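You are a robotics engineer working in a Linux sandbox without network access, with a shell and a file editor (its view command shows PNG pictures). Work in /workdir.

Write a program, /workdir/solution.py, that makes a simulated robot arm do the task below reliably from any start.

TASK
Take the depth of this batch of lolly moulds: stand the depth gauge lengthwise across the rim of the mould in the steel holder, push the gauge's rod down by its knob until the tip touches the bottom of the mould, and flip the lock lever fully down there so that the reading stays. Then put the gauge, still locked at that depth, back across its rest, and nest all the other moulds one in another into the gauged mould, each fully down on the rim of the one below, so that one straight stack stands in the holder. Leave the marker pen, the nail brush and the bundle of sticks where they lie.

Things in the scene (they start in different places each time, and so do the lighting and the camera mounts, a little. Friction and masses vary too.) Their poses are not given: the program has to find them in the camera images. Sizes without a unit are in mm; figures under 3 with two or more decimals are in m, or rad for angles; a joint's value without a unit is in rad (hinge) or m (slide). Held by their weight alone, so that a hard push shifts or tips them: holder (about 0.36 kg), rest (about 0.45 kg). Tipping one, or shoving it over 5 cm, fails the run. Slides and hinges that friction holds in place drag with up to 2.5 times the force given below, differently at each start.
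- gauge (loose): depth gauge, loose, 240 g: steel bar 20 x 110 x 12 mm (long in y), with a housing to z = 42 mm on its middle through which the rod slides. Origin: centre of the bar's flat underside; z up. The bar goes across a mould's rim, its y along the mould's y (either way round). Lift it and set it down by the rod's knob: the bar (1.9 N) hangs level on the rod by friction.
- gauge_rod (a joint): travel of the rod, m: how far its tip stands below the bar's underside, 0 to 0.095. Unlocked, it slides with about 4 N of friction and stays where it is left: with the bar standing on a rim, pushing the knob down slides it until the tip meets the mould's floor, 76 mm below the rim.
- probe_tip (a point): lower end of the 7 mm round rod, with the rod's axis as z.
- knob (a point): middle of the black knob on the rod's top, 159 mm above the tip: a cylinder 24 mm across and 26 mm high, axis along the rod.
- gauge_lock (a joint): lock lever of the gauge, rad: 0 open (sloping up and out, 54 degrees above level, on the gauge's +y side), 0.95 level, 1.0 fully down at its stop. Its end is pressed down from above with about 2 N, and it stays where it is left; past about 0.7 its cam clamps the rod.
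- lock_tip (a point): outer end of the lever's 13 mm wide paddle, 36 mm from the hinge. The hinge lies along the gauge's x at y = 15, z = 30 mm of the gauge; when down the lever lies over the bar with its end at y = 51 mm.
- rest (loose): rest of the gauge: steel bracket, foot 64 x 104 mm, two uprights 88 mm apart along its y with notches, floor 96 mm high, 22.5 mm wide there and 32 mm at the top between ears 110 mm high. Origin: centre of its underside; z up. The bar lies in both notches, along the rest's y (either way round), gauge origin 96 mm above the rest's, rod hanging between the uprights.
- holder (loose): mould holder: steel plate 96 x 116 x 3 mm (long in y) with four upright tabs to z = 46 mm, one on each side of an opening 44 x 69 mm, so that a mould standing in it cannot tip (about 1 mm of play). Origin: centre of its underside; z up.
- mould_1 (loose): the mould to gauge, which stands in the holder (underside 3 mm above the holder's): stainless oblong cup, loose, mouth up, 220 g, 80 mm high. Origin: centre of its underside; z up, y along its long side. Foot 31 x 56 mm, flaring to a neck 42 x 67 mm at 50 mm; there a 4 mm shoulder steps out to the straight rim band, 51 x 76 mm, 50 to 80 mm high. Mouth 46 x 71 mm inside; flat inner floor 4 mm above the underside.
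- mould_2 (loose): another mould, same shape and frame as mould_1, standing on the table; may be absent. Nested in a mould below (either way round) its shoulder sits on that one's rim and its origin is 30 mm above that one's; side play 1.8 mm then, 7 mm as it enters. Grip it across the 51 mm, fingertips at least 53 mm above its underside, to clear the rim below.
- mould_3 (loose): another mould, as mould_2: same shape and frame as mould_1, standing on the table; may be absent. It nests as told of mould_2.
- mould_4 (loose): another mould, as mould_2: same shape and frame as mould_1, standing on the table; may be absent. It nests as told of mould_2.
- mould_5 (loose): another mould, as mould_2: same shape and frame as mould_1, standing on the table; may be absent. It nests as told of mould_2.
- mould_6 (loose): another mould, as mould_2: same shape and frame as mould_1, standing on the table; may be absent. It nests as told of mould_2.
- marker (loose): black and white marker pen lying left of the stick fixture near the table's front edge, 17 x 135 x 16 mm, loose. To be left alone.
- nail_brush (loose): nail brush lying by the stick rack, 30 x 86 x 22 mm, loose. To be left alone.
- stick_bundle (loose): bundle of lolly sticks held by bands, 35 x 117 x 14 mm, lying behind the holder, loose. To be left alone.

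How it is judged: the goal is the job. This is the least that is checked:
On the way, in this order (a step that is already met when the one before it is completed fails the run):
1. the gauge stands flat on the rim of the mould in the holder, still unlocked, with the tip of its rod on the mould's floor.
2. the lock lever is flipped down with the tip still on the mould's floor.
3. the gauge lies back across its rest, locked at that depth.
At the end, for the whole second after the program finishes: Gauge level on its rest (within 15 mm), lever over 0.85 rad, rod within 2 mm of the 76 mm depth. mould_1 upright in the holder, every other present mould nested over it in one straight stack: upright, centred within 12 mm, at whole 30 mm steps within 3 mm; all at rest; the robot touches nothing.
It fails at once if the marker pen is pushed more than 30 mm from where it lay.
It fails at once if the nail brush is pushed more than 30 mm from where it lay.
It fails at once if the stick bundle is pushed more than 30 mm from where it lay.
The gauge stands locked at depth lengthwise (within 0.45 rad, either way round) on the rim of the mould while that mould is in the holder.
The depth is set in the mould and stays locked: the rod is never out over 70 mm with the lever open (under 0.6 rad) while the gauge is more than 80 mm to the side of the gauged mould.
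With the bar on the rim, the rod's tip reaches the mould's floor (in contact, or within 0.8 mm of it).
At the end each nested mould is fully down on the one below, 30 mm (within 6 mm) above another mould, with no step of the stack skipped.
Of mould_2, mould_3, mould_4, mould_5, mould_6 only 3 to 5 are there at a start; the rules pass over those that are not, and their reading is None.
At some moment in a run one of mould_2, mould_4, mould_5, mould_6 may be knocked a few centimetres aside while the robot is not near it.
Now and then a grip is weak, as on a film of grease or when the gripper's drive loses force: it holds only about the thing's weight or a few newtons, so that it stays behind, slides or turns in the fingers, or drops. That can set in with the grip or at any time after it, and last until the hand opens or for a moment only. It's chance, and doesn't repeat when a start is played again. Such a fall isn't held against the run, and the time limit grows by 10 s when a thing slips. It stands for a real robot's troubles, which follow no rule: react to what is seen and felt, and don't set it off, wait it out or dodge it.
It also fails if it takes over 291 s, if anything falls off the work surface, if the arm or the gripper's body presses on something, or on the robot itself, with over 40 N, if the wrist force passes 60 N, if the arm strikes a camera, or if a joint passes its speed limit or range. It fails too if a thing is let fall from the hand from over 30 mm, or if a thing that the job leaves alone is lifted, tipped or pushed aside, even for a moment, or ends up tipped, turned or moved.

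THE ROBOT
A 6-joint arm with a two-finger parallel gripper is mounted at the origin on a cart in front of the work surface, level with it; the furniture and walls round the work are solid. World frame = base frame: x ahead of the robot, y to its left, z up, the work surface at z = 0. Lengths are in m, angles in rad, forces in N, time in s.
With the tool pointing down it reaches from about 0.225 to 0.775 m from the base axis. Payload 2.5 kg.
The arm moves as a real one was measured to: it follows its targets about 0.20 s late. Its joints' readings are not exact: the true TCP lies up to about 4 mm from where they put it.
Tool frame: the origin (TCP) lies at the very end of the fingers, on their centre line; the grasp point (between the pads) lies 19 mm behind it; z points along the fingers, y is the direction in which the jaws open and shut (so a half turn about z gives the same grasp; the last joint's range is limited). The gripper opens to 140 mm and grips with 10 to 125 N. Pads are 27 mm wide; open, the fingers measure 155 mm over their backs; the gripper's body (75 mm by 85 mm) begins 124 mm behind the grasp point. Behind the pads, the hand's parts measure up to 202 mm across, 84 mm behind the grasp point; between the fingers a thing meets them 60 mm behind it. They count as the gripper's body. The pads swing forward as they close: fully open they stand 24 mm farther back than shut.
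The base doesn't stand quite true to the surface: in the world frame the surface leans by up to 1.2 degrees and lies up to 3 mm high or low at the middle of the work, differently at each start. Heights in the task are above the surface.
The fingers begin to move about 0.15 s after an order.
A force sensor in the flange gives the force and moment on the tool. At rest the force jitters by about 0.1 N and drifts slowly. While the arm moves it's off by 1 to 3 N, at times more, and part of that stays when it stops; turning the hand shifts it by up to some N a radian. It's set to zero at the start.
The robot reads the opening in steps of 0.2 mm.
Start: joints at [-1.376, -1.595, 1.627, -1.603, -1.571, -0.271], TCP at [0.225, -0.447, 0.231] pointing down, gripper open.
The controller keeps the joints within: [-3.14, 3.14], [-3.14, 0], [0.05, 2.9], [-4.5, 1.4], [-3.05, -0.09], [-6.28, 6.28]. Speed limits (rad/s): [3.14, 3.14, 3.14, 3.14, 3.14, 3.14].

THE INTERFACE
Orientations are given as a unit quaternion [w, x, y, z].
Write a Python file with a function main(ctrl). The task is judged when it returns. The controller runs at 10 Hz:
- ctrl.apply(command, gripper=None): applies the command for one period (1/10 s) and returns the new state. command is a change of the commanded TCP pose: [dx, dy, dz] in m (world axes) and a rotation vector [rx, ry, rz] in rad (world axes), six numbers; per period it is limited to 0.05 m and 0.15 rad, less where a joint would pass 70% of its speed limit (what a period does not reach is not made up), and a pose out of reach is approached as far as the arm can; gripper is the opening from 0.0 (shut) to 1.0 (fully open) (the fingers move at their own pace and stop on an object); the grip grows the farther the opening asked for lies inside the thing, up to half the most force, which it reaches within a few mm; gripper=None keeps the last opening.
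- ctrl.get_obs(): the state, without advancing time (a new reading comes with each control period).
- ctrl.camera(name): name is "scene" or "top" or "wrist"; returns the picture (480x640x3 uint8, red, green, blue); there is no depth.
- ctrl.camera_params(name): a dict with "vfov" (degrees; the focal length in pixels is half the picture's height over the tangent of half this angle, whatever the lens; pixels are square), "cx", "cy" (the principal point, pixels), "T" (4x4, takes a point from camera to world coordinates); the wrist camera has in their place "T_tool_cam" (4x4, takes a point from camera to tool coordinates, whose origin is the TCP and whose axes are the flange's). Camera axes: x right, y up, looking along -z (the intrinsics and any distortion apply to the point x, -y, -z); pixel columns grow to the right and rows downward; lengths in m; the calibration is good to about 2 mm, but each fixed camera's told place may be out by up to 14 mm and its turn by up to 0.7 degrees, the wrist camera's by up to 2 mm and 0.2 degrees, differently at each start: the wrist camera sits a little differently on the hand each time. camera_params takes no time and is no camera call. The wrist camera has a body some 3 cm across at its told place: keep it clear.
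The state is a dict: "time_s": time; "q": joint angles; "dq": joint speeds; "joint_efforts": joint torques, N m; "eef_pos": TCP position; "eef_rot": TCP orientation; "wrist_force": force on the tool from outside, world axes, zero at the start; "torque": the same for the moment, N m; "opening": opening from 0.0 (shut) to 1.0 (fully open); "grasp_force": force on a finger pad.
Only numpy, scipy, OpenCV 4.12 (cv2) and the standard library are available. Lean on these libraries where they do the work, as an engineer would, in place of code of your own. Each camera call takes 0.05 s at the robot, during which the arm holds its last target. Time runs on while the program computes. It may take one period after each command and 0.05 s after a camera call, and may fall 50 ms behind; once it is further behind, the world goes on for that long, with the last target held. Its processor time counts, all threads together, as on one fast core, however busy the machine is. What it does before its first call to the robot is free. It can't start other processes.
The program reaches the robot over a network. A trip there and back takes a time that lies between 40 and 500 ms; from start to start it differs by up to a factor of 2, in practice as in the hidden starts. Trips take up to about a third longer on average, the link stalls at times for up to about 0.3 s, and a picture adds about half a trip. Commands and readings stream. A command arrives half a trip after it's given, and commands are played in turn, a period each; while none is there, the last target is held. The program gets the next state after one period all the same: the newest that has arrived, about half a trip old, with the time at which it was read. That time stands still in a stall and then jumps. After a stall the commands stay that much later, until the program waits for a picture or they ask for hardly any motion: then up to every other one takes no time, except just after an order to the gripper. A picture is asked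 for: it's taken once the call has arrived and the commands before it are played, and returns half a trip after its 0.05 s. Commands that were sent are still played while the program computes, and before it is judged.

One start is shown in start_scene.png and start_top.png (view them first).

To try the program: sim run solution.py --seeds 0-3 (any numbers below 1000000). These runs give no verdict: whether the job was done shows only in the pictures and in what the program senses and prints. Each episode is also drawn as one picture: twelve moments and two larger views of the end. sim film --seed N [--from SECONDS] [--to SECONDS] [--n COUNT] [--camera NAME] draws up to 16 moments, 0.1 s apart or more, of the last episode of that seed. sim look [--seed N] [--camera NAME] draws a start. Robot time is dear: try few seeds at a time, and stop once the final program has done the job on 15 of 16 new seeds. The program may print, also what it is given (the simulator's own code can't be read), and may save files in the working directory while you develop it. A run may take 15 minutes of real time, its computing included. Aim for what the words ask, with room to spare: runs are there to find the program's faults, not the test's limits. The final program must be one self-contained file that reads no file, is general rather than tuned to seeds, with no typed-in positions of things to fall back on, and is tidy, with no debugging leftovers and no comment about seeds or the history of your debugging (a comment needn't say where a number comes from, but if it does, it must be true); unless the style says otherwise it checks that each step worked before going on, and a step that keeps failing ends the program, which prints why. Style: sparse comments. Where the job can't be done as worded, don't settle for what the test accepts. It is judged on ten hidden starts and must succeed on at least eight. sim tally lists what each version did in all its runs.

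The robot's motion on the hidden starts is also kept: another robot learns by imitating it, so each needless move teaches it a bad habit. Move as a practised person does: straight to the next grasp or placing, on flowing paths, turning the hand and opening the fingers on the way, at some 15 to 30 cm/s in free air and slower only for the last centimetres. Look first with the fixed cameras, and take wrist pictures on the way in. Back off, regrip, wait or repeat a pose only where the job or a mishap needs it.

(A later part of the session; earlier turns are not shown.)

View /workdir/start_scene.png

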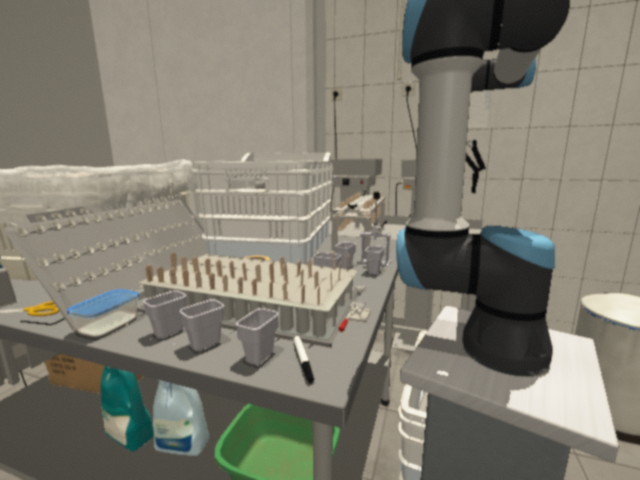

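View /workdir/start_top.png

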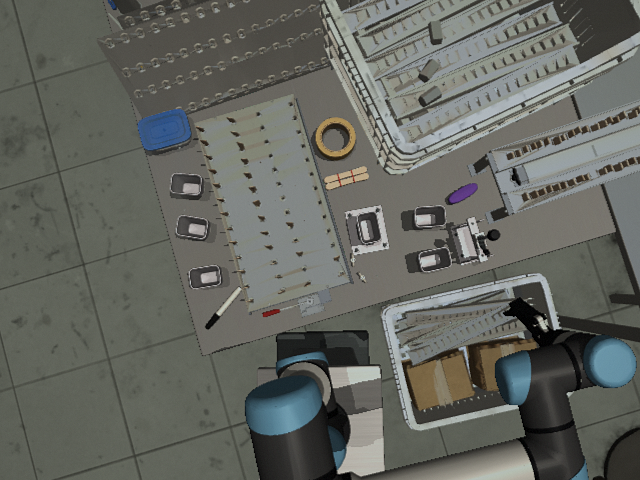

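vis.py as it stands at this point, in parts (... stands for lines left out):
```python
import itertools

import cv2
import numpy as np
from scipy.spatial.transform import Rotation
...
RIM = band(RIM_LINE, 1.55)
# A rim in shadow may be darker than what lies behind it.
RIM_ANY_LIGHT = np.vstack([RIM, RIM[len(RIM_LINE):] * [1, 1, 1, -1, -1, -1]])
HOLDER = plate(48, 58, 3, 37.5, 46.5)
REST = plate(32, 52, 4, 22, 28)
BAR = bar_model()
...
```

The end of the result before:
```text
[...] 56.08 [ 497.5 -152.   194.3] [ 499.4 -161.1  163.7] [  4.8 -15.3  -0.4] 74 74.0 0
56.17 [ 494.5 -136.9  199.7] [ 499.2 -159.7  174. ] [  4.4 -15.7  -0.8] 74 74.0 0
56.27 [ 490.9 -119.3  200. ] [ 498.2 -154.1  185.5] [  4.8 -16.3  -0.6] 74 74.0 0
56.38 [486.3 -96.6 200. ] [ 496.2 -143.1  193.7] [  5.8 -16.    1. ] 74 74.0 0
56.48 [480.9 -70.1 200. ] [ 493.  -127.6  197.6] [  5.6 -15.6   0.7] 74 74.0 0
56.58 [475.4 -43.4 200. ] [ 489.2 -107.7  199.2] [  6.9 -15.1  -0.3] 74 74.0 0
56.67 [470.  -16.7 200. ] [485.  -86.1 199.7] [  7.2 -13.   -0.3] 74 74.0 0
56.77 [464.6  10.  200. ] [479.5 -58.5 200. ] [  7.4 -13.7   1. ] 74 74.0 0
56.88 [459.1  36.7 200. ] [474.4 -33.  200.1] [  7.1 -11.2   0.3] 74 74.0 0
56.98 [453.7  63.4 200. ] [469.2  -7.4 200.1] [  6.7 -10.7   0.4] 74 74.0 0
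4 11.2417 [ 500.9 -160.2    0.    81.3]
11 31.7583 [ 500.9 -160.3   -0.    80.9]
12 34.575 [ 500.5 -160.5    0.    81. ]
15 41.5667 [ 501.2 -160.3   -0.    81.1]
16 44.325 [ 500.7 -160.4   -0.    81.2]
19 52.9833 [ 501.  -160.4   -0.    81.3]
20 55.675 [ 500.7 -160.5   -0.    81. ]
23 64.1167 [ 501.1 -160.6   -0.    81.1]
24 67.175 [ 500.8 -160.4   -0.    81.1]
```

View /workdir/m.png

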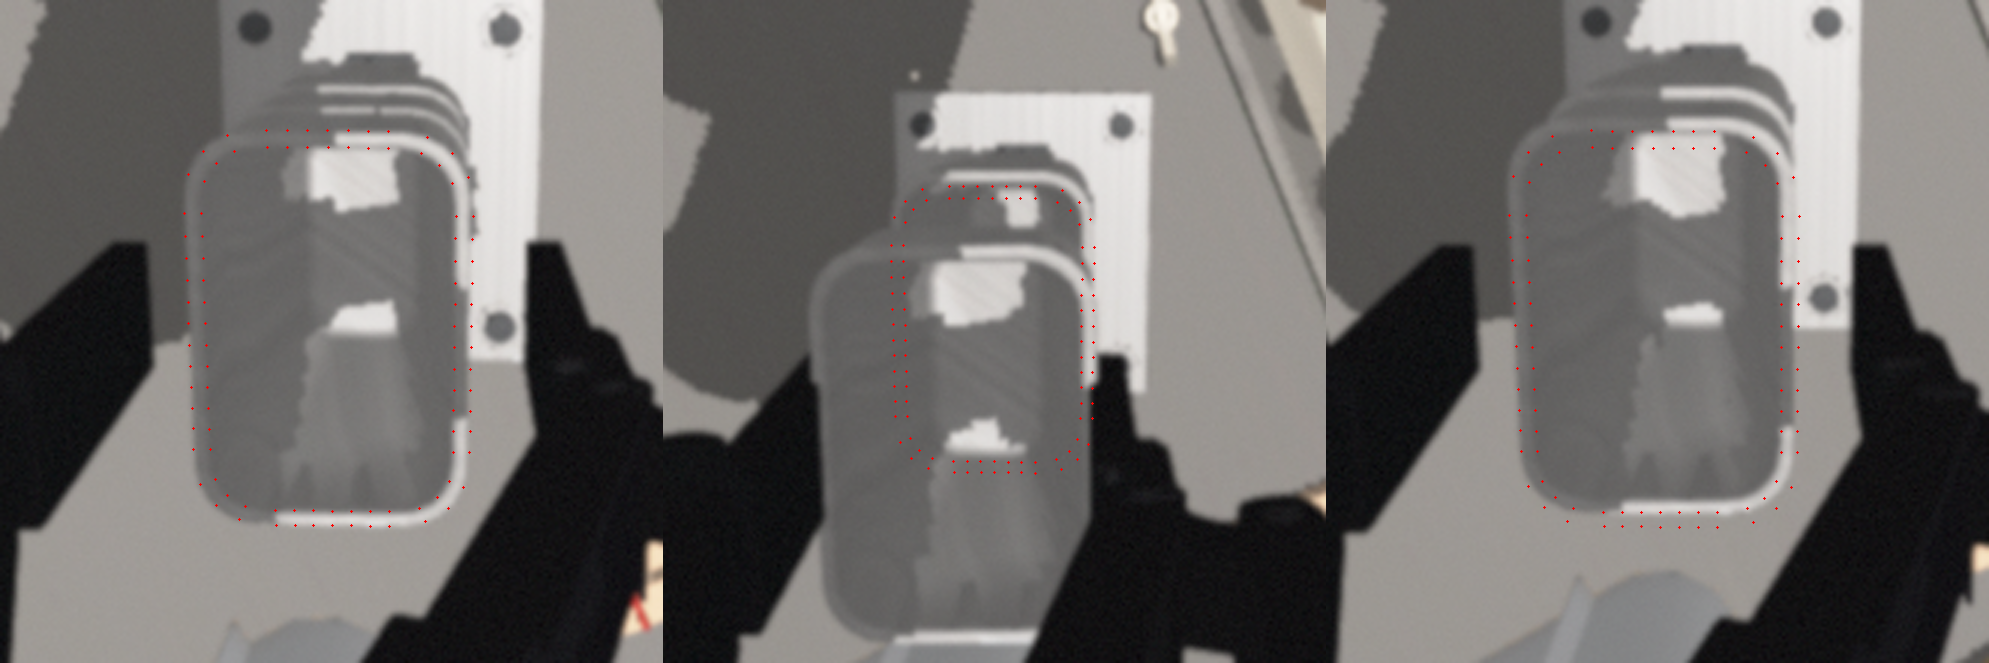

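```bash
cd /workdir; python3 show.py 0.3880 log 48.6 52.6; python3 - <<'E'
from ld import *
R=Run('0.3880')
print([(round(o['time_s'],1),round(o['grasp_force'])) for c,g,o in R.log[::5] if o['time_s']>56 and o['grasp_force']>0])
E
```

```text
48.61 [511.9 295.7  65.6] [511.9 295.6  70.2] [ 2.9 -1.5 -0.3] 74 74.0 0
48.73 [511.9 295.7  65.6] [511.9 295.6  67.1] [ 3.3 -1.   0.1] 41 74.0 0
48.83 [511.9 295.7  65.6] [511.9 295.7  66.1] [ 3.  -0.9  0.1] 41 74.0 0
48.92 [511.9 295.7  65.6] [511.9 295.7  65.8] [ 3.1 -0.9  0.2] 41 59.9 0
49.02 [511.9 295.7  65.6] [512.1 295.8  66.1] [ 1.8 -0.8  7.3] 41 48.4 63
49.12 [511.9 295.7  65.6] [512.1 295.8  66.2] [ 1.6 -1.1  6.9] 41 48.4 63
49.38 [511.9 295.7  68.9] [512.1 295.8  66. ] [ 2.7 -0.5  4.1] 41 49.2 46
49.49 [511.9 295.7  77.1] [511.9 295.7  66.1] [ 3.1 -1.  -2.1] 41 49.2 45
49.59 [511.9 295.7  91.4] [511.6 295.6  68.2] [ 3.  -0.4 -2.7] 41 49.2 45
49.69 [511.9 295.7 111.3] [511.6 295.6  74.2] [ 2.8 -1.3 -2.8] 41 49.2 45
49.79 [511.9 295.7 136.9] [511.7 295.6  85.3] [ 2.8 -0.7 -3.5] 41 49.2 45
49.89 [511.9 295.7 164.2] [512.  295.7 101.9] [ 3.2 -0.5 -3.3] 41 49.2 45
49.99 [511.9 295.7 191. ] [512.3 295.8 123.6] [ 3.4 -0.7 -3.5] 41 49.2 45
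50.08 [511.9 295.7 213.1] [512.6 295.9 146.4] [ 3.9 -0.9 -2.5] 41 49.2 45
50.19 [511.8 294.6 230.2] [512.8 296.  174.2] [ 2.6 -0.8 -1.9] 41 49.2 45
50.28 [511.6 286.3 244.2] [512.9 295.8 195.8] [ 3.5 -1.2 -2.3] 41 49.2 45
50.39 [511.2 271.  249.8] [512.6 294.3 217.4] [ 3.2 -0.5 -2.4] 41 49.2 45
50.49 [510.7 253.  250. ] [512.3 288.5 232.9] [ 2.7 -0.2 -2.1] 41 49.2 45
50.59 [510.1 229.8 250. ] [511.9 277.7 242.6] [ 3.2 -0.4 -1.3] 41 49.2 45
50.68 [509.4 202.7 250. ] [511.4 264.1 246.8] [ 3.6  0.7 -1.6] 41 49.2 45
50.73 [508.6 175.4 250. ] [511.2 255.  248. ] [ 4.3 -0.1 -1.2] 41 49.2 45
50.88 [507.9 148.1 250. ] [510.5 221.1 249.6] [ 3.6 -1.4 -2.6] 41 49.2 45
50.99 [507.2 120.7 250. ] [509.9 195.1 249.9] [ 5.9 -2.4 -2.7] 41 49.2 45
51.09 [506.4  93.4 250. ] [509.3 172.3 249.9] [ 5.6 -3.5 -3.3] 41 49.2 45
51.19 [505.7  66.1 250. ] [508.7 147.1 249.9] [ 7.1 -4.8 -2.4] 41 49.2 45
51.29 [505.   38.8 250. ] [508.  120.6 249.9] [ 7.  -5.2 -0.8] 41 49.2 45
51.39 [504.2  11.5 250. ] [507.4  93.7 249.9] [ 7.2 -6.5 -2. ] 41 49.2 45
51.49 [503.5 -15.8 250. ] [506.7  66.5 249.9] [ 7.6 -6.6 -2.7] 41 49.2 45
51.59 [502.8 -43.2 250. ] [506.   39.3 249.9] [ 8.3 -8.  -2.4] 41 49.2 45
51.69 [502.  -70.5 250. ] [505.3  12.1 249.9] [ 6.8 -9.7 -1.8] 41 49.2 45
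51.79 [501.3 -97.6 250. ] [504.5 -15.2 249.9] [  7.1 -11.   -2.5] 41 49.2 45
51.89 [ 500.7 -121.2  250. ] [503.8 -42.4 249.9] [  6.1 -11.2  -2.3] 41 49.2 45
51.99 [ 500.2 -139.   250. ] [503.1 -69.5 249.8] [  6.9 -13.2  -1.5] 41 49.2 45
52.08 [ 499.8 -152.4  248.6] [502.4 -93.2 249.8] [  5.5 -13.4  -2.4] 41 49.2 45
52.19 [ 499.6 -160.5  239.4] [ 501.5 -117.5  249.8] [  5.7 -14.5  -2.4] 41 49.2 45
52.29 [ 499.6 -161.3  226.7] [ 500.8 -135.4  249.1] [  4.9 -15.4  -1.3] 41 49.2 45
52.39 [ 499.6 -161.3  218.1] [ 500.3 -148.6  245.1] [  4.7 -15.9  -1.3] 41 49.2 45
52.49 [ 499.6 -161.3  215.3] [ 500.  -156.1  236.8] [  5.  -15.8  -1.7] 41 49.2 45
52.59 [ 499.6 -161.3  215.3] [ 499.7 -159.4  227.5] [  4.7 -15.6  -2.7] 41 49.2 45
[(60.6, 62), (61.1, 62), (61.6, 62), (62.1, 62), (62.6, 62), (63.1, 62), (63.6, 62), (64.3, 62), (64.8, 62), (65.3, 62), (65.8, 62), (66.3, 64), (72.4, 64), (72.9, 64), (73.4, 64), (73.9, 64), (74.4, 64), (74.9, 64), (75.4, 63), (75.9, 63), (76.6, 64), (77.1, 64), (77.6, 64), (78.1, 65)]
```

```bash
cd /workdir; python3 - <<'E'
j=open('job.py').read()
j=j[:j.index('class Arm:')]
j+='''class Arm:
    def __init__(self, ctrl):
        self.ctrl = ctrl
        self.obs = ctrl.get_obs()
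        self.commanded = self.tool()
        self.hand = hand_at(self.obs["eef_pos"], self.height, heading(self.commanded))
        self.speed = 0.0
        self.order = None
        self.empty_gap = None
        self.pushes = deque([0.0], maxlen=3)
        self.lens = ctrl.camera_params("wrist")
        self.mount = self.lens["T_tool_cam"]

    def tool(self):
        T = pose(self.obs["eef_pos"])
        T[:3, :3] = Rotation.from_quat(self.obs["eef_rot"], scalar_first=True).as_matrix()
        return T

    @property
    def gap(self):
        return self.obs["opening"] * FULL_GAP

    @property
    def push(self):
        return self.obs["wrist_force"][2]

    @property
    def height(self):
        return self.obs["eef_pos"][2]

    def step(self, hand):
        goal = hand_frame(hand)
        turn = Rotation.from_matrix(goal[:3, :3] @ self.commanded[:3, :3].T).as_rotvec()
        self.obs = self.ctrl.apply(np.r_[goal[:3, 3] - self.commanded[:3, 3], turn], self.order)
        self.speed = np.linalg.norm(hand[:3] - self.hand[:3]) / PERIOD
        self.hand, self.commanded, self.order = hand, goal, None
        self.pushes.append(self.push)
        if self.empty_gap is not None and self.gap < self.empty_gap:
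            self.empty_gap, self.speed = None, 0.0
            raise Slipped("the fingers closed on nothing")

    def hold(self, periods=1):
        for _ in range(periods):
            self.step(self.hand)

    def go(self, *corners, speeds=FAST, end_speed=0.0, blend=0.03, stop=None):
        """Move through the corners; False if stop() cut the move short."""
        speeds = np.broadcast_to(speeds, len(corners))
        for hand in trajectory([self.hand, *corners], speeds, self.speed, end_speed, blend):
            self.step(hand)
            if stop and stop():
                return False
        return True

    def arrive(self, within):
        for _ in range(15):
            if np.linalg.norm(self.obs["eef_pos"] - self.hand[:3]) < within:
                return
            self.hold()

    def lower(self, corners, speeds, limit):
        """Move down until the hand is pushed up by more than limit, and ease off there; whether it was."""
        met = not self.go(*corners, speeds=speeds, end_speed=CREEP, blend=0.0, stop=lambda: self.push > limit)
        if met:
            self.step(at_height(self.hand, self.height))
        self.speed = 0.0
        return met

    def set_gap(self, gap):
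        self.order, self.empty_gap = gap / FULL_GAP, None

    def open(self, gap):
        self.set_gap(gap)
        for _ in range(12):
            self.hold()
            if self.gap > gap - 4 * MM:
                return

    def grip(self, width):
        """Close on a thing this wide; from now on losing it raises Slipped."""
        self.set_gap(width - 13 * MM)
        self.empty_gap = width - 9 * MM
        for _ in range(10):
            self.hold()
            if self.obs["grasp_force"] > FIRM_GRIP and self.gap < width + 3 * MM:
                return
        raise Slipped("the grip did not become firm")

    def look(self, in_hand=False):
        """A wrist picture, placed in the world or, with in_hand, in the tool frame."""
        rgb = self.ctrl.camera("wrist")
        self.obs = self.ctrl.get_obs()
        self.speed = 0.0
        return View(rgb, self.lens, self.mount if in_hand else self.tool() @ self.mount)

    def overview(self):
        params = self.ctrl.camera_params("top")
        return View(self.ctrl.camera("top"), params, params["T"])

    def calibrate(self):
        """Correct the wrist camera's place from where it sees the wide open fingertips."""
        view, model = self.look(in_hand=True), open_fingers_model()
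        T = view.refine(model, view.search(model, np.eye(4), 5 * MM)[0], [2 * MM, 2 * MM, MM, 0, 0, 0.002])
        if view.score(model, T) > 0.8:
            self.mount = np.linalg.inv(T) @ self.mount


# ---------------------------------------------------------------- finding things
# A mould's pose is that of the middle of its mouth.

REACH = (0.29, 0.74, -0.56, 0.56)
HALF_TURN = np.arange(36) * np.pi / 36
UPRIGHT = np.array([5 * MM, 5 * MM, 10 * MM, 0, 0, 0.1])
MOULD_WIDTH, MOULD_LENGTH, MOULD_HEIGHT, STACK_STEP = 51 * MM, 76 * MM, 80 * MM, 30 * MM
KNOB_WIDTH, KNOB_TO_TIP, DEPTH, NOTCH_HEIGHT = 24 * MM, 159 * MM, 76 * MM, 96 * MM


def up(T, dz):
    return moved(T, [0, 0, dz, 0, 0, 0])


def locate(view, model, guess, reach, turn, freedom=UPRIGHT):
    T = view.refine(model, view.search(model, guess, reach, turn)[0], freedom)
    return T, view.score(model, T)


def locate_rim(view, guess, reach, turn, rises=(0.0,), freedom=UPRIGHT):
    T = view.refine(RIM_ANY_LIGHT, view.search(RIM, guess, reach, turn, rises)[0], freedom)
    return T, view.score(RIM, T)


def locate_knob(view, guess, reach, rises=(0.0,), freedom=UPRIGHT * [1, 1, 1, 0, 0, 0]):
    model = view.silhouette(KNOB, guess, 40)
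    T = view.search(model, guess, reach, rises=rises)[0]
    model = view.silhouette(KNOB, T, 40)
    T = view.refine(model, T, freedom)
    return T, view.score(model, T)


def locate_paddle(view, gauge, turn, levers):
    """The gauge turned about its rod to where the paddle shows best, the lever's angle, and the score."""
    found = []
    for lever in levers:
        model = view.silhouette(paddle(lever), gauge, 32)
        T = view.refine(model, view.search(model, gauge, 0, turn)[0], [0.5 * MM, 0.5 * MM, 0, 0, 0, 0.1])
        found.append((T, lever, view.score(model, T)))
    return max(found, key=lambda f: f[2])


def say(*a):
    print(*[np.r_[x[:3, 3] * 1e3, np.degrees(heading(x))].round(1) if getattr(x, "shape", 0) == (4, 4) else round(float(x), 4) if isinstance(x, (float, np.floating)) else x for x in a])


# ---------------------------------------------------------------- the job

KNOB_GRIP, MOULD_GRIP = 19 * MM, 24 * MM  # how far the TCP reaches past the knob's middle and a mould's rim
KNOB_GAP, MOULD_GAP = 48 * MM, 72 * MM
CLUTTER_HEIGHT = 0.165
OPEN_LEVER = (0.0, 0.12, 0.25, 0.45)


class Job:
    def __init__(self, ctrl):
        self.arm = Arm(ctrl)
        self.park = self.arm.hand
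        self.mishaps = 0

    def mishap(self, what):
        self.mishaps += 1
        print(f"{self.arm.obs['time_s']:.1f} s: {what}")
        if self.mishaps > 6:
            raise Failure(f"too many mishaps, the last: {what}")

    def survey(self):
        top = self.arm.overview()
        self.arm.calibrate()
        plate_top, score = top.scan(HOLDER, 3 * MM, HALF_TURN, REACH)[0]
        if score < 0.6:
            raise Failure("the holder is not to be seen")
        self.holder = up(plate_top, -3 * MM)
        found = []
        for knob, roundness in top.scan(dark_disc(0, 0, 0, 12.5, 24), 0.235, [0], REACH)[:3]:
            guess = up(knob, NOTCH_HEIGHT - 0.235)
            gauge, score = top.search(np.vstack([BAR, top.silhouette(paddle(0.1), guess, 24)]), guess, 12 * MM, np.pi)
            found.append((roundness + score, gauge))
        self.gauge = max(found, key=lambda f: f[0])[1]
        self.moulds = self.loose_moulds(top)
        say("survey", self.holder, self.gauge, [round(float(f[0]), 2) for f in found], *self.moulds)

    def loose_moulds(self, top):
        return [T for T, _ in top.scan(RIM_LINE, MOULD_HEIGHT, HALF_TURN, REACH, ridges=True)
                if apart(T, self.holder) > 0.06 and apart(T, self.gauge) > 0.055 and top.rim_likeness(T) > 0.46]

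    # The gauge

    def approach_gauge(self):
        """Come over the gauge and, from there, measure the holder, its mould, the rest and the knob."""
        arm = self.arm
        over = hand_at(self.gauge[:2, 3], 0.285, nearest(heading(self.gauge) + np.pi / 2, arm.hand[3]))
        arm.set_gap(KNOB_GAP + 8 * MM)
        arm.go(at_height(0.7 * over + 0.3 * arm.hand, 0.3), over, blend=0.1)
        arm.arrive(3 * MM)
        view = arm.look()
        holder, holder_score = locate(view, HOLDER, self.holder, 0.03, 0.06)
        self.top_error = np.r_[holder[:2, 3] - self.holder[:2, 3], 0, 0, 0, 0]
        self.holder = holder
        self.moulds = [moved(T, self.top_error) for T in self.moulds]
        self.rim, rim_score = locate_rim(view, up(holder, MOULD_HEIGHT + 3 * MM), 3 * MM, 0, freedom=UPRIGHT * [1, 1, 0.2, 0, 0, 1])
        self.rest, rest_score = locate(view, REST, up(moved(self.gauge, self.top_error), -NOTCH_HEIGHT), 0.015, 0.2)
        self.knob, knob_score = locate_knob(view, up(self.rest, 0.235), 8 * MM, np.arange(-20, 21, 10) * MM)
        # The surface leans, so the notches lie between the foot and the knob.
        self.notch = up(self.rest, NOTCH_HEIGHT)
        self.notch[:2, 3] += 0.4 * (self.knob[:2, 3] - self.rest[:2, 3])
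        self.gauge, lever, score = locate_paddle(view, pose([*self.knob[:2, 3], self.notch[2, 3]], heading(self.rest)), 0.05, OPEN_LEVER)
        say("hover", holder, holder_score, self.rim, rim_score, self.rest, rest_score, self.knob, knob_score, self.gauge, lever, score)

    def grip_knob(self, xy, yaw):
        arm = self.arm
        grip = hand_at(xy, self.knob[2, 3] - KNOB_GRIP, yaw)
        arm.go(raised(grip, min(0.035, arm.hand[2] - grip[2])), grip, speeds=[FAST, NEAR])
        arm.arrive(12 * MM)
        arm.grip(KNOB_WIDTH)

    def push_rod(self):
        """Carry the gauge onto the rim and push the knob on down; whether the tip met the floor."""
        arm, rim = self.arm, self.rim
        reach = KNOB_TO_TIP - KNOB_GRIP
        hang = arm.hand[2] - self.gauge[2, 3]
        floor = hand_at(rim[:2, 3], rim[2, 3] - DEPTH + reach, nearest(heading(rim) + np.pi / 2, arm.hand[3], np.pi))
        if apart(self.gauge, rim) > 0.02:
            carry = max(rim[2, 3] + reach + 0.035, arm.hand[2] + 0.035)
            arm.go(at_height(arm.hand, carry), at_height(floor, carry), at_height(floor, rim[2, 3] + hang + 0.012),
                   speeds=[0.15, FAST, NEAR], end_speed=0.05, blend=0.025)
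        free = np.mean(arm.pushes)
        slow_from = floor[2] + 7 * MM
        if not arm.go(at_height(floor, slow_from), speeds=0.05, end_speed=CREEP, stop=lambda: arm.push > free + 4):
            slow_from += max(0, arm.height - rim[2, 3] - hang)
            say("bar", arm.height, rim[2, 3] + hang)
            if arm.hand[2] > slow_from:
                arm.lower([at_height(floor, slow_from)], 0.05, free + 22)
        met = arm.lower([raised(floor, -9 * MM)], CREEP, min(np.mean(arm.pushes), free + 14) + 6)
        say("floor", met, arm.height, floor[2], arm.push)
        return met and abs(arm.height - floor[2]) < 0.02

    def see_gauge(self, base, knob_height):
        """Measure the gauge that stands on base just below the open hand; its lever's angle."""
        view = self.arm.look()
        self.knob, score = locate_knob(view, up(base, knob_height), 10 * MM, freedom=[5 * MM, 5 * MM, 2 * MM, 0, 0, 0])
        guess = pose([*self.knob[:2, 3], base[2, 3]], self.arm.hand[3] - np.pi / 2)
        self.gauge, lever, paddle_score = locate_paddle(view, guess, 0.5, OPEN_LEVER + (1.0,))
        say("see", self.knob, score, self.gauge, lever, paddle_score)
        return lever

    def press_lever(self):
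        """Flip the lever down with the shut fingertips, following its arc; whether it met its stop."""
        arm, gauge = self.arm, self.gauge
        yaw = nearest(heading(gauge) + np.pi / 2, arm.hand[3])

        def on_paddle(lever):
            slope = 0.95 - lever
            y = min(15 + 38 * np.cos(slope), 50) * MM
            return hand_at(gauge[:2, 3] + y * gauge[:2, 1], gauge[2, 3] + (34 + 36 * np.sin(slope)) * MM, yaw)

        arm.go(raised(on_paddle(0), 10 * MM), speeds=NEAR)
        arm.set_gap(0)
        arm.hold(2)
        free = np.mean(arm.pushes)
        stop = on_paddle(1.0)
        arm.go(*map(on_paddle, (0, 0.25, 0.5, 0.75)), raised(stop, 4 * MM), speeds=[0.06] + [0.035] * 4, end_speed=CREEP)
        met = arm.lower([raised(stop, -7 * MM)], CREEP, free + 10)
        say("lever", met, arm.height, stop[2], arm.push)
        met = met and arm.height < stop[2] + 5 * MM
        level = self.knob[2, 3] - KNOB_GRIP
        arm.go(at_height(stop, level - 0.01), speeds=NEAR, end_speed=NEAR)
        arm.set_gap(KNOB_GAP)
        arm.go(at_height(stop, level), speeds=NEAR)
        arm.open(KNOB_GAP)
        return met

    def return_gauge(self):
        arm = self.arm
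        reach = KNOB_TO_TIP - KNOB_GRIP
        seat = hand_at(self.notch[:2, 3], self.notch[2, 3] + reach - DEPTH, nearest(heading(self.notch) + np.pi / 2, arm.hand[3], np.pi))
        carry = self.rim[2, 3] + reach + 0.035
        arm.go(at_height(arm.hand, carry), at_height(seat, carry), raised(seat, 0.035), speeds=[0.2, FAST, 0.15], blend=0.025)
        arm.arrive(5 * MM)
        arm.look()
        free = np.mean(arm.pushes)
        met = arm.lower([raised(seat, 0.015), raised(seat, 4 * MM), raised(seat, -7 * MM)], [NEAR, 0.03, CREEP], free + 5)
        say("rest", met, arm.height, seat[2], arm.push)
        arm.open(KNOB_GAP)
        self.see_gauge(self.notch, KNOB_TO_TIP - DEPTH)

    def take_depth(self):
        arm = self.arm
        self.approach_gauge()
        along = self.rest[:2, 1]
        xy = self.notch[:2, 3] + along * (along @ (self.knob[:2, 3] - self.notch[:2, 3]))
        self.grip_knob(xy, nearest(heading(self.rest) + np.pi / 2, arm.hand[3], np.pi))
        for _ in range(3):
            met = self.push_rod()
            arm.open(KNOB_GAP)
            self.see_gauge(self.rim, KNOB_TO_TIP - DEPTH)
            if met:
                break
            self.mishap("the tip did not meet the floor")
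            self.grip_knob(self.knob[:2, 3], arm.hand[3])
        self.press_lever()
        self.grip_knob(self.knob[:2, 3], arm.hand[3])
        self.return_gauge()

    # The moulds

    def grip_mould(self, guess):
        arm = self.arm
        swing = np.arctan2(guess[1, 3], guess[0, 3]) - np.arctan2(self.rim[1, 3], self.rim[0, 3])
        over = hand_at(guess[:2, 3], 0.145, nearest(heading(guess) + np.pi / 2, self.nest_yaw + max(swing, 0.5), np.pi))
        distance = np.linalg.norm(over[:2] - arm.hand[:2])
        arm.set_gap(MOULD_GAP)
        if distance > 0.03:
            clear = max(arm.hand[2] + 0.05, CLUTTER_HEIGHT + 0.035 if distance > 0.25 else over[2])
            arm.go(at_height(arm.hand, clear), at_height(over, clear), over)
        else:
            arm.go(over)
        arm.arrive(6 * MM)
        view = arm.look()
        x, y = guess[:2, 3]
        seen = [locate_rim(view, T, 3 * MM, 0.05, (-7 * MM, 0, 7 * MM))
                for T, _ in view.scan(RIM, MOULD_HEIGHT, HALF_TURN, (x - 0.065, x + 0.065, y - 0.065, y + 0.065))[:3]]
        rim, score = max(seen, key=lambda f: f[1] - 2 * apart(f[0], guess))
        say("mould", guess, rim, score, [round(s, 2) for _, s in seen], "KNOCK" if apart(rim, guess) > 0.012 else "")
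        if score < 0.33:
            raise Slipped("the mould is not where it stood")
        grip = hand_at(rim[:2, 3], rim[2, 3] - MOULD_GRIP, nearest(heading(rim) + np.pi / 2, over[3], np.pi))
        arm.go(raised(grip, 0.04), grip, speeds=[FAST, 0.12])
        arm.arrive(12 * MM)
        arm.grip(MOULD_WIDTH)

    def nest_mould(self):
        arm, rim = self.arm, self.rim
        below = MOULD_HEIGHT - MOULD_GRIP
        entry = hand_at(rim[:2, 3], rim[2, 3] + below + 0.015, self.nest_yaw)
        far = np.linalg.norm(entry[:2] - arm.hand[:2]) > 0.25
        clear = max(entry[2] + 0.02, CLUTTER_HEIGHT + below + 0.025 if far else 0)
        arm.go(at_height(arm.hand, clear), at_height(entry, clear), entry)
        arm.arrive(6 * MM)
        view = arm.look(in_hand=True)
        held = view.search(RIM, pose((0, 0, -MOULD_GRIP), -np.pi / 2), 3 * MM, 0, np.arange(-4, 21, 4) * MM)[0]
        held = view.refine(HELD_RIM, held, [5 * MM, MM, 10 * MM, 0, 0.02, 0.003])
        say("held", held, view.score(RIM, held), held[0, 2], arm.obs["grasp_force"])
        seat = hand_at(rim[:2, 3], rim[2, 3] + STACK_STEP, nearest(heading(rim) + np.pi / 2, self.nest_yaw, np.pi))
        seat[:3] -= hand_frame(seat)[:3, :3] @ held[:3, 3]
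        free = np.mean(arm.pushes)
        met = arm.lower([raised(seat, 0.05), raised(seat, 2 * MM), raised(seat, -5 * MM)], [NEAR, NEAR, CREEP], free + 5.5)
        say("seat", met, arm.height, seat[2], arm.push)
        arm.open(MOULD_GAP)
        top, score = locate_rim(arm.look(), up(rim, STACK_STEP), 5 * MM, 0.05)
        say("top", top, score, top[2, 3] - rim[2, 3])
        self.rim = top

    def stack_moulds(self):
        arm = self.arm
        self.nest_yaw = nearest(heading(self.rim) + np.pi / 2, arm.hand[3], np.pi)
        while self.moulds:
            self.moulds.sort(key=lambda T: apart(T, self.rim))
            guess = self.moulds.pop(0)
            try:
                self.grip_mould(guess)
                self.nest_mould()
            except Slipped as slip:
                self.mishap(slip)
                say("at", arm.tool())
                if apart(arm.tool(), guess) < 0.05 and "not where" not in str(slip):
                    self.moulds.append(guess)
                    continue
                arm.set_gap(MOULD_GAP)
                arm.look()
                arm.go(at_height(arm.hand, 0.3), at_height(self.park, 0.3))
                arm.arrive(0.01)
                self.moulds = [moved(T, self.top_error) for T in self.loose_moulds(arm.overview())]
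                say("again", *self.moulds)

    def run(self):
        self.survey()
        try:
            self.take_depth()
        except Slipped as slip:
            say("gauge lost", slip, self.arm.obs["time_s"], self.arm.tool())
            self.arm.look()
            self.arm.go(at_height(self.arm.hand, 0.3), at_height(self.park, 0.3))
            self.arm.overview()
            return
        self.stack_moulds()
        self.arm.go(raised(self.arm.hand, 0.06))
        self.arm.arrive(5 * MM)


def main(ctrl):
    try:
        Job(ctrl).run()
    except Failure as why:
        print("Stopped:", why)
'''
j=j.replace("TURN_RADIUS = 0.22\n","ACCEL = 0.6\nTURN_RADIUS = 0.22  # trades turning against travel\nFULL_GAP, FIRM_GRIP = 140 * MM, 20\n")
j=j.replace("class Failure(Exception):\n    pass\n","class Failure(Exception):\n    pass\n\n\nclass Slipped(Exception):\n    pass\n")
j=j.replace("end_speed, accel, blend):","end_speed, blend):").replace("2 * accel *","2 * ACCEL *")
open('job.py','w').write(j)
s=open('vis.py').read()
s=s.replace("import itertools\n","import itertools\nfrom collections import deque\n")
s=s.replace("HOLDER = plate","HELD_RIM = RIM_ANY_LIGHT[(RIM_ANY_LIGHT[:, 1] > 20 * MM) | (RIM_ANY_LIGHT[:, 1] < -30 * MM)]\nHOLDER = plate")
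open('vis.py','w').write(s)
E
sh mk.sh; time sim run dev.py --seeds 1-8
```

```text
seed 1: ran (76.56 s, 0.64 s of it while the program computed)
  peaks (forces smoothed over 0.04 s; joint_speed as a share of its limit): {'wrist_N': 24.56, 'joint_speed': 0.5}
  printed:
    key 0.4017_-0.0196
    survey [ 482. -128.    0.  105.] [ 454.  -366.    96.   102.7] [1.58, 1.24, 1.16] [382. 284.  80.  10.] [ 520. -252.   80.    5.] [498. 300.  80.   5.] [614. 352.  80.   0.] [ 394. -274.   80.  175.]
    hover [ 498.5 -145.2   -3.3  104.5] 0.6849 [ 498.6 -145.3   80.4  104.5] 0.7498 [ 465.  -386.7   -3.   102.7] 0.4158 [ 467.5 -386.3  229.9  102.7] 0.9756 [ 467.2 -386.5   93.   103.1] 0.0 0.9142
    bar 0.1935 0.1983
    floor True 0.1465 0.1444 17.9105
    see [ 497.4 -145.6  166.1  104.5] 0.9661 [ 497.5 -145.3   80.4  105.8] 0.0 0.9497
    lever True 0.1169 0.1126 24.4994
    rest True 0.161 0.157 6.6216
    see [ 467.9 -385.9  179.6  102.7] 0.9625 [ 467.7 -385.9   93.   101.9] 1.0 0.9676
    mould [ 536.5 -269.2   80.     5. ] [ 533.1 -270.5   78.6    5.9] 0.7871 [0.79, 0.25, 0.27] 
    held [ -0.3  -0.2 -22.6 -89.9] 0.5827 -0.0075 62.421
    seat True 0.0884 0.0878 13.4337
    top [ 498.9 -145.1  111.8  104.3] 0.5372 0.0315
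    mould [ 410.5 -291.2   80.   175. ] [ 406.9 -293.    89.9  174.5] 0.6855 [0.69, 0.27, 0.22] 
    held [ -1.6   0.2 -14.4 -90. ] 0.3956 -0.0045 62.1302
    seat True 0.128 0.1275 12.8096
    top [ 498.9 -145.1  142.4  104.5] 0.5552 0.0306
    mould [398.5 266.8  80.   10. ] [393.3 270.3  79.6  12.4] 0.9097 [0.91, 0.33, 0.24] 
    held [  0.2   0.2 -24.7 -90. ] 0.5345 0.0009 62.1181
    seat True 0.1483 0.1477 10.8548
    top [ 499.6 -145.1  172.   103.7] 0.5373 0.0296
    mould [514.5 282.8  80.    5. ] [481.9 330.3  75.9   6.9] 0.2687 [0.27, 0.21, 0.15] KNOCK
    46.6 s: the mould is not where it stood
    at [514.4 282.8 146.  -85. ]
    again [630.5 334.8  80.    0. ] [486.5 326.8  80.   10. ]
    mould [486.5 326.8  80.   10. ] [481.5 329.5  79.4   8. ] 0.6851 [0.69, 0.26, 0.29] 
    held [ -0.1  -0.2 -22.7 -90. ] 0.5661 -0.0094 62.5399
    seat True 0.179 0.1793 12.9161
    top [ 500.  -144.6  202.4  102.8] 0.4894 0.0303
    mould [630.5 334.8  80.    0. ] [626.7 337.9  85.8  -1. ] 0.6954 [0.7, 0.27, 0.24] 
    held [ -0.7  -0.3 -14.8 -90.1] 0.4211 -0.006 62.3927
    seat True 0.2173 0.2175 9.7018
    top [ 500.7 -144.1  232.2  103.9] 0.4255 0.0299
seed 2: ran (69.09 s, 0.45 s of it while the program computed)
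  peaks (forces smoothed over 0.04 s; joint_speed as a share of its limit): {'wrist_N': 29.36, 'joint_speed': 0.48}
  printed:
    key 0.3653_-0.0534
    survey [ 492. -154.    0.  100.] [ 454.  -394.    96.    75.8] [1.75, 1.12, 1.07] [638. 324.  80.   5.] [ 416. -292.   80.    5.] [400. 286.  80. 165.] [516. 320.  80.  10.]
    hover [ 485.8 -156.    -1.6  101. ] 0.7089 [ 485.  -157.3   81.7  101.6] 0.9589 [ 451.8 -395.7  -10.4   77.9] 0.6847 [ 449.  -399.   226.8   77.9] 0.9626 [ 449.4 -399.    85.6   74.5] 0.12 0.8899
    bar 0.1962 0.2038
    floor False 0.1396 0.1457 7.2981
    see [ 482.1 -160.2  163.6  101.6] 0.9521 [ 483.1 -159.9   81.7  100. ] 0.12 0.9546
    11.6 s: the tip did not meet the floor
    floor True 0.1442 0.1457 10.6066
    see [ 485.3 -157.8  163.8  101.6] 0.9526 [ 483.8 -157.9   81.7   99.7] 0.0 0.9466
    lever True 0.1144 0.1139 18.4719
    rest True 0.1547 0.1496 8.7349
    see [ 452.3 -398.3  171.6   77.9] 0.9641 [ 452.8 -398.3   85.6   78.1] 1.0 0.964
    mould [ 409.8 -294.    80.     5. ] [ 409.5 -293.7   75.3    0.7] 0.92 [0.92, 0.34, 0.27] 
    held [  0.1   0.1 -23.9 -90. ] 0.6457 0.0 62.1144
    seat True 0.0873 0.0878 13.5914
    top [ 484.6 -158.   111.3  101.1] 0.7537 0.0297
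    mould [393.8 284.   80.  165. ] [390.2 281.4  83.8 170.5] 0.9697 [0.97, 0.28, 0.28] 
    held [  0.5  -0.  -22.8 -90. ] 0.6647 0.0014 62.1214
    seat True 0.1184 0.1186 12.9071
    top [ 485.2 -158.1  141.2  101.1] 0.742 0.0299
    mould [509.8 318.   80.   10. ] [504.  315.9  84.1   9.2] 0.951 [0.95, 0.31, 0.29] 
    held [  0.5   0.1 -24.6 -90. ] 0.7723 0.0031 31.0808
    seat True 0.146 0.1466 3.9099
    top [ 485.1 -158.4  171.   100.9] 0.6945 0.0298
    mould [631.8 322.   80.    5. ] [606.  344.   86.5   6.8] 0.6094 [0.61, 0.31, 0.23] KNOCK
    held [  0.3   0.1 -24.1 -90. ] 0.5982 0.0081 63.3162
    seat True 0.1781 0.1769 18.3357
    top [ 485.5 -158.9  201.5  100.9] 0.69 0.0305
seed 3: ran (62.96 s, 0.37 s of it while the program computed)
  peaks (forces smoothed over 0.04 s; joint_speed as a share of its limit): {'wrist_N': 24.59, 'joint_speed': 0.47}
  printed:
    key 0.3552_-0.0411
    survey [ 480. -170.    0.   85.] [ 446.  -406.    96.    75.5] [1.66, 1.27, 1.17] [506. 304.  80.   5.] [ 526. -300.   80.  175.] [384. 256.  80. 170.] [628. 322.  80.  10.]
    hover [ 485.6 -155.5   -3.8   83.8] 0.7464 [ 483.1 -156.2   79.9   84.3] 0.746 [ 449.5 -393.    -4.7   77.3] 0.7009 [ 445.5 -393.3  216.9   77.3] 0.9638 [ 444.9 -393.1   91.3   76.3] 0.0 0.9045
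    bar 0.1858 0.1865
    floor True 0.1399 0.1439 21.148
    see [ 481.1 -156.5  162.8   84.3] 0.9452 [ 480.7 -156.5   79.9   84.3] 0.0 0.9422
    lever True 0.1132 0.1121 18.5226
    rest True 0.1548 0.1553 5.1454
    see [ 448.5 -393.7  174.6   77.3] 0.9479 [ 449.8 -393.9   91.3   76.6] 1.0 0.9334
    mould [ 531.6 -285.5   80.   175. ] [ 528.5 -286.4   76.   177.6] 0.769 [0.77, 0.16, 0.13] 
    held [  0.1  -0.8 -20.5 -90. ] 0.3012 0.014 62.152
    seat True 0.0858 0.0895 8.2712
    top [ 484.9 -155.9  110.4   84.6] 0.1953 0.0305
    mould [389.6 270.5  80.  170. ] [386.6 271.2  78.2 170.5] 0.6568 [0.66, 0.31, 0.2] 
    held [  0.2   0.2 -23.1 -90. ] 0.3654 0.0041 28.4723
    seat True 0.1175 0.1173 2.8311
    top [ 482.4 -156.2  141.1   84.1] 0.2327 0.0307
    mould [511.6 318.5  80.    5. ] [508.1 317.7  80.5   6.6] 0.6466 [0.65, 0.17, 0.22] 
    held [ -0.4  -0.9 -17.  -90. ] 0.2788 0.0006 63.0162
    seat False 0.1504 0.1541 -2.0475
    top [ 480.7 -155.5  171.2   83.1] 0.1815 0.0301
    mould [633.6 336.5  80.   10. ] [614.1 372.3  83.9   8.9] 0.3961 [0.4, 0.25, 0.26] KNOCK
    held [  2.8  -2.   -9.6 -90. ] 0.1378 -0.0029 63.2933
    seat True 0.2114 0.1916 13.7772
    top [ 483.3 -156.3  202.8   82.7] 0.1506 0.0316
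seed 4: ran (70.79 s, 0.47 s of it while the program computed)
  peaks (forces smoothed over 0.04 s; joint_speed as a share of its limit): {'wrist_N': 34.9, 'joint_speed': 0.49}
  printed:
    key 0.3983_-0.0190
    survey [ 490. -144.    0.  105.] [ 470.  -383.9   96.    78.1] [1.6, 1.29, 1.1] [ 520. -286.   80.  175.] [ 390. -280.   80.   10.] [500. 308.  80.   5.] [610. 338.  80.   5.] [382. 292.  80. 175.]
    hover [ 508.7 -146.9   -0.   104.5] 0.7246 [ 508.7 -147.7   84.3  105.1] 0.7425 [ 486.6 -393.3    1.5   77.7] 0.6276 [ 488.8 -392.   221.8   77.7] 0.9554 [ 489.6 -392.3   97.5   77.3] 0.12 0.9261
    bar 0.1877 0.1896
    floor True 0.1483 0.1483 20.7656
    see [ 506.3 -148.3  169.9  105.1] 0.9529 [ 507.5 -148.    84.3  105.6] 0.12 0.9428
    lever True 0.1205 0.1165 21.3241
    rest True 0.165 0.1615 7.924
    see [ 488.6 -392.7  183.3   77.7] 0.953 [ 488.7 -392.8   97.5   77.5] 1.0 0.9595
    mould [ 538.7 -288.9   80.   175. ] [ 536.3 -291.7   82.6    0.4] 0.7687 [0.77, 0.18, 0.18] 
    held [  0.6   0.1 -25.2 -90. ] 0.4397 -0.0066 62.5334
    seat True 0.0915 0.0891 32.8785
    top [ 509.4 -147.8  115.6  105.3] 0.47 0.0313
    mould [ 408.7 -282.9   80.    10. ] [ 406.  -286.7   84.5   12. ] 0.7811 [0.78, 0.3, 0.24] 
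    held [ -0.2  -0.1 -23.8 -90. ] 0.4579 -0.0048 62.0765
    seat True 0.1227 0.1218 14.6819
    top [ 509.2 -147.9  146.9  104.7] 0.503 0.0314
    mould [400.7 289.1  80.  175. ] [392.1 290.7  82.  173.2] 0.6548 [0.65, 0.24, 0.28] 
    held [  0.8   0.  -25.4 -90. ] 0.4947 0.0029 62.1331
    seat True 0.1517 0.1515 12.0049
    top [ 509.7 -147.9  177.1  104.5] 0.3686 0.0302
    mould [518.7 305.1  80.    5. ] [510.  307.5  80.9   2.3] 0.6614 [0.66, 0.22, 0.18] 
    held [  0.8   0.  -25.1 -90. ] 0.4624 0.0011 62.9342
    seat True 0.1819 0.182 9.6287
    top [ 510.1 -148.1  207.2  104.3] 0.3468 0.0301
    mould [628.7 335.1  80.    5. ] [621.3 339.1  80.6   4.8] 0.6617 [0.66, 0.24, 0.19] 
    held [  0.3  -0.1 -24.6 -90. ] 0.4091 0.0244 63.793
    seat True 0.2123 0.2126 12.3226
    top [ 510.4 -148.2  236.7  104.5] 0.4318 0.0294
seed 5: ran (60.66 s, 0.44 s of it while the program computed)
  peaks (forces smoothed over 0.04 s; joint_speed as a share of its limit): {'wrist_N': 34.71, 'joint_speed': 0.51}
  printed:
    key 0.3587_-0.0511
    survey [ 502. -150.    0.   95.] [ 448.  -390.    96.    91.8] [1.55, 1.31, 1.09] [384. 270.  80. 175.] [ 528. -280.   80.   10.] [626. 328.  80.   5.] [ 404. -292.   80.  170.]
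    hover [ 511.2 -149.6   -3.9   97.2] 0.7025 [ 510.7 -150.8   79.    98.3] 0.734 [ 454.1 -388.6   -6.7   90.3] 0.607 [ 458.6 -393.1  207.8   90.3] 0.9681 [ 459.5 -393.1   89.3   86.2] 0.12 0.905
    bar 0.176 0.1785
    floor True 0.1385 0.143 19.5348
    see [ 508.1 -150.5  161.6   98.3] 0.954 [ 507.4 -150.7   79.    98. ] 0.0 0.93
    lever True 0.1141 0.1112 17.5399
    rest True 0.1517 0.1533 6.344
    see [ 457.1 -392.3  172.1   90.3] 0.9591 [ 457.2 -392.2   89.3   87.3] 1.0 0.9446
    mould [ 537.2 -279.6   80.    10. ] [ 535.9 -280.8   74.8    8.1] 0.7805 [0.78, 0.31, 0.27] 
    held [  0.3  -0.  -24.5 -90. ] 0.5217 -0.0013 62.3556
    seat True 0.0865 0.0845 32.1268
    top [ 510.8 -151.3  110.5   98.4] 0.4583 0.0315
    mould [ 413.2 -291.6   80.   170. ] [ 410.8 -294.3   74.6  170.9] 0.956 [0.96, 0.23, 0.19] 
    held [ -0.4   0.1 -23.8 -90. ] 0.5569 -0.0027 62.0727
    seat True 0.1174 0.1168 4.6966
    top [ 511.2 -151.6  140.4   98.4] 0.4579 0.0298
    mould [393.2 270.4  80.  175. ] [385.1 271.8  83.6 177.4] 0.9092 [0.91, 0.3, 0.27] 
    held [  0.4  -0.  -24.5 -90. ] 0.5962 -0.0078 62.1231
    seat True 0.1466 0.1459 15.1026
    top [ 511.9 -152.   170.6   98.9] 0.4662 0.0302
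    mould [635.2 328.4  80.    5. ] [627.2 333.2  85.5   5.7] 0.9147 [0.91, 0.37, 0.22] 
    held [  0.6  -0.  -25.1 -90. ] 0.5772 -0.0086 63.3221
    seat True 0.1763 0.1755 15.8749
    top [ 512.6 -152.2  200.1   99.3] 0.4738 0.0296
seed 6: ran (67.95 s, 0.43 s of it while the program computed)
  peaks (forces smoothed over 0.04 s; joint_speed as a share of its limit): {'wrist_N': 37.21, 'joint_speed': 0.5}
  printed:
    key 0.3838_-0.0474
    survey [ 472. -160.    0.  105.] [ 464.  -408.    96.   105.4] [1.66, 1.27, 1.21] [ 416. -300.   80.  165.] [ 530. -298.   80.  175.] [396. 264.  80.   5.] [622. 330.  80.   5.] [510. 288.  80.   5.]
    hover [ 479.2 -150.7    0.3  106.1] 0.6976 [ 479.7 -151.4   83.3  106.3] 0.9213 [ 467.1 -399.7   -0.9  102.6] 0.6111 [ 468.3 -400.8  216.2  102.6] 0.9642 [ 467.7 -401.    95.1  102.9] 0.12 0.903
    bar 0.1841 0.1854
    floor True 0.145 0.1473 22.0555
    see [ 476.9 -152.3  168.1  106.3] 0.9552 [ 477.2 -152.1   83.3  108.2] 0.12 0.9437
    lever True 0.1191 0.1155 24.6361
    rest True 0.1618 0.1591 8.1897
    see [ 469.4 -400.4  180.   102.6] 0.9536 [ 468.9 -400.5   95.1  102.1] 1.0 0.9607
    mould [ 537.2 -288.7   80.   175. ] [ 530.9 -289.4   80.   174.4] 0.8226 [0.82, 0.34, 0.23] 
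    held [  0.8  -0.1 -25.2 -90. ] 0.6588 0.0059 62.3384
    seat True 0.0902 0.0881 30.1577
    top [ 479.8 -151.5  115.3  106.5] 0.6349 0.032
    mould [ 423.2 -290.7   80.   165. ] [ 427.3 -251.2   81.9  168.5] 0.8169 [0.82, 0.3, 0.29] KNOCK
    held [ -0.1   0.  -24.5 -90. ] 0.5995 0.0047 62.1012
    seat True 0.121 0.1208 20.5561
    top [ 480.7 -151.7  145.1  106.8] 0.6847 0.0298
    mould [403.2 273.3  80.    5. ] [400.8 270.7  83.4   4.6] 0.7989 [0.8, 0.28, 0.23] 
    held [  1.2   0.1 -26.1 -90. ] 0.5523 -0.0011 62.1229
    seat True 0.1505 0.149 16.0726
    top [ 481.3 -151.7  175.7  106.8] 0.6748 0.0306
    mould [517.2 297.3  80.    5. ] [514.1 295.1  83.5   5.3] 0.7869 [0.79, 0.28, 0.22] 
    held [  1.    0.1 -24.9 -90. ] 0.5393 0.0033 62.5972
    seat True 0.1817 0.1808 15.2575
    top [ 482.2 -152.   205.5  106.7] 0.6745 0.0297
    mould [629.2 339.3  80.    5. ] [625.6 337.6  81.8   2.8] 0.8154 [0.82, 0.28, 0.23] 
    held [  1.1   0.  -25.2 -90. ] 0.5615 -0.0004 63.8659
    seat True 0.2109 0.2102 12.407
    top [ 483.5 -151.6  234.8  106.1] 0.622 0.0294
seed 7: ran (62.44 s, 0.54 s of it while the program computed)
  peaks (forces smoothed over 0.04 s; joint_speed as a share of its limit): {'wrist_N': 49.17, 'joint_speed': 0.48}
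  printed:
    key 0.3629_-0.0403
    survey [ 470. -156.    0.   95.] [ 467.9 -389.9   96.    82.2] [1.72, 1.36, 1.11] [ 416. -284.   80.  170.] [628. 312.  80. 165.] [388. 284.  80.   0.] [508. 288.  80. 175.]
    hover [ 469.5 -152.6   -1.8   93.7] 0.6928 [ 467.9 -154.4   82.3   95.1] 0.6768 [ 471.1 -387.1   -7.7   82.2] 0.5467 [ 464.5 -391.2  213.4   82.2] 0.9606 [ 465.8 -391.2   88.3   80.9] 0.12 0.9058
    bar 0.1835 0.1884
    floor True 0.142 0.1463 23.6121
    see [ 465.7 -154.2  164.9   95.1] 0.9575 [ 465.2 -154.4   82.3   96.5] 0.0 0.949
    lever True 0.1159 0.1145 17.1331
    rest True 0.1557 0.1523 7.4801
    see [ 469.  -390.9  174.3   82.2] 0.9619 [ 469.8 -390.8   88.3   81.1] 1.0 0.9404
    mould [ 415.5 -280.6   80.   170. ] [ 413.7 -282.    77.5  172. ] 0.8016 [0.8, 0.25, 0.24] 
    held [  0.8   0.1 -24.3 -90. ] 0.2643 0.0051 62.1065
    seat True 0.09 0.088 35.4104
    top [ 467.8 -155.   113.3   95.3] 0.3249 0.0309
    mould [507.5 291.4  80.  175. ] [507.8 290.   87.7 172.7] 0.7387 [0.74, 0.24, 0.24] 
    held [  0.5  -0.4 -23.  -90. ] 0.2989 0.0077 62.1942
    seat True 0.1198 0.1203 18.7668
    top [ 468.3 -155.1  143.    96. ] 0.2809 0.0297
    mould [387.5 287.4  80.    0. ] [355.1 268.6  85.2 169.2] 0.7078 [0.71, 0.27, 0.22] KNOCK
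    held [  1.3   1.8 -29.2 -90. ] 0.3579 -0.0088 62.122
    seat True 0.1489 0.1438 39.7329
    top [ 469.1 -156.8  174.1   96.2] 0.3025 0.0311
    mould [627.5 315.4  80.  165. ] [625.8 312.1  89.7 168. ] 0.7745 [0.77, 0.2, 0.21] 
    held [  0.4   0.3 -23.9 -90. ] 0.4054 -0.0118 63.4547
    seat True 0.1796 0.1802 14.5926
    top [ 468.8 -157.2  203.3   96.2] 0.3214 0.0292
seed 8: ran (73.94 s, 0.63 s of it while the program computed)
  peaks (forces smoothed over 0.04 s; joint_speed as a share of its limit): {'wrist_N': 31.36, 'joint_speed': 0.49}
  printed:
    key 0.3672_-0.0203
    survey [ 458. -162.    0.   85.] [ 452.  -392.    96.    96.7] [1.65, 1.28, 1.13] [510. 282.  80. 175.] [ 526. -298.   80.  170.] [618. 310.  80.  10.] [ 410. -294.   80.  175.] [390. 266.  80.   0.]
    hover [ 463.3 -153.9    2.1   86. ] 0.7374 [ 463.6 -153.8   83.9   87.3] 0.9007 [ 454.5 -385.4   -2.4   98.6] 0.7678 [ 457.3 -383.6  238.7   98.6] 0.968 [ 457.5 -383.6   93.6   97.7] 0.12 0.9096
    bar 0.2047 0.21
    floor True 0.141 0.1479 22.5531
    see [ 460.  -153.4  167.1   87.3] 0.9506 [ 459.3 -153.4   83.9   86.7] 0.0 0.955
    lever True 0.1172 0.1161 18.4239
    rest True 0.1617 0.1576 6.791
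    see [ 457.4 -384.2  178.5   98.6] 0.9669 [ 457.3 -384.2   93.6   99.1] 1.0 0.9482
    mould [ 415.3 -285.9   80.   175. ] [ 414.5 -285.7   79.4  171.9] 0.7806 [0.78, 0.35, 0.25] 
    held [  0.1  -0.1 -24.9 -89.9] 0.4794 0.0107 62.0856
    seat True 0.0883 0.089 24.2392
    top [ 462.8 -154.   114.6   86.9] 0.5111 0.0307
    mould [ 531.3 -289.9   80.   170. ] [ 530.6 -289.7   80.2  173.8] 0.7991 [0.8, 0.27, 0.23] 
    held [ -1.4  -0.2 -23.2 -89.9] 0.4959 -0.001 61.748
    seat True 0.1197 0.1214 10.3571
    top [ 462.  -153.6  144.4   85.4] 0.505 0.0298
    mould [395.3 274.1  80.    0. ] [389.6 273.5  79.4  -0.6] 0.7235 [0.72, 0.24, 0.23] 
    held [  0.3  -0.2 -24.4 -90. ] 0.4746 0.0023 62.1066
    seat True 0.1489 0.1501 19.4683
    top [ 462.3 -153.5  173.6   84.6] 0.4795 0.0292
    mould [515.3 290.1  80.  175. ] [510.9 290.5  79.3 176.3] 0.7423 [0.74, 0.29, 0.22] 
    held [  0.3  -0.2 -23.9 -90. ] 0.526 0.0026 62.8906
    seat True 0.1792 0.1798 13.1768
    top [ 462.1 -153.6  204.2   84.3] 0.4479 0.0306
    mould [623.3 318.1  80.   10. ] [622.1 368.1  77.9   9. ] 0.9321 [0.93, 0.24, 0.29] KNOCK
    held [  0.8  -0.  -25.2 -90. ] 0.5901 -0.0015 63.4971
    seat True 0.2081 0.209 15.2687
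    top [ 462.5 -153.7  233.6   83.6] 0.4207 0.0294
seed 1 drawn, picture: /workdir/pics/film_22_1.png
seed 2 drawn, picture: /workdir/pics/film_22_2.png
seed 3 drawn, picture: /workdir/pics/film_22_3.png
seed 4 drawn, picture: /workdir/pics/film_22_4.png
seed 5 drawn, picture: /workdir/pics/film_22_5.png
seed 6 drawn, picture: /workdir/pics/film_22_6.png
seed 7 drawn, picture: /workdir/pics/film_22_7.png
seed 8 drawn, picture: /workdir/pics/film_22_8.png
8 run

real	7m3.097s
user	0m0.053s
sys	0m0.023s
```

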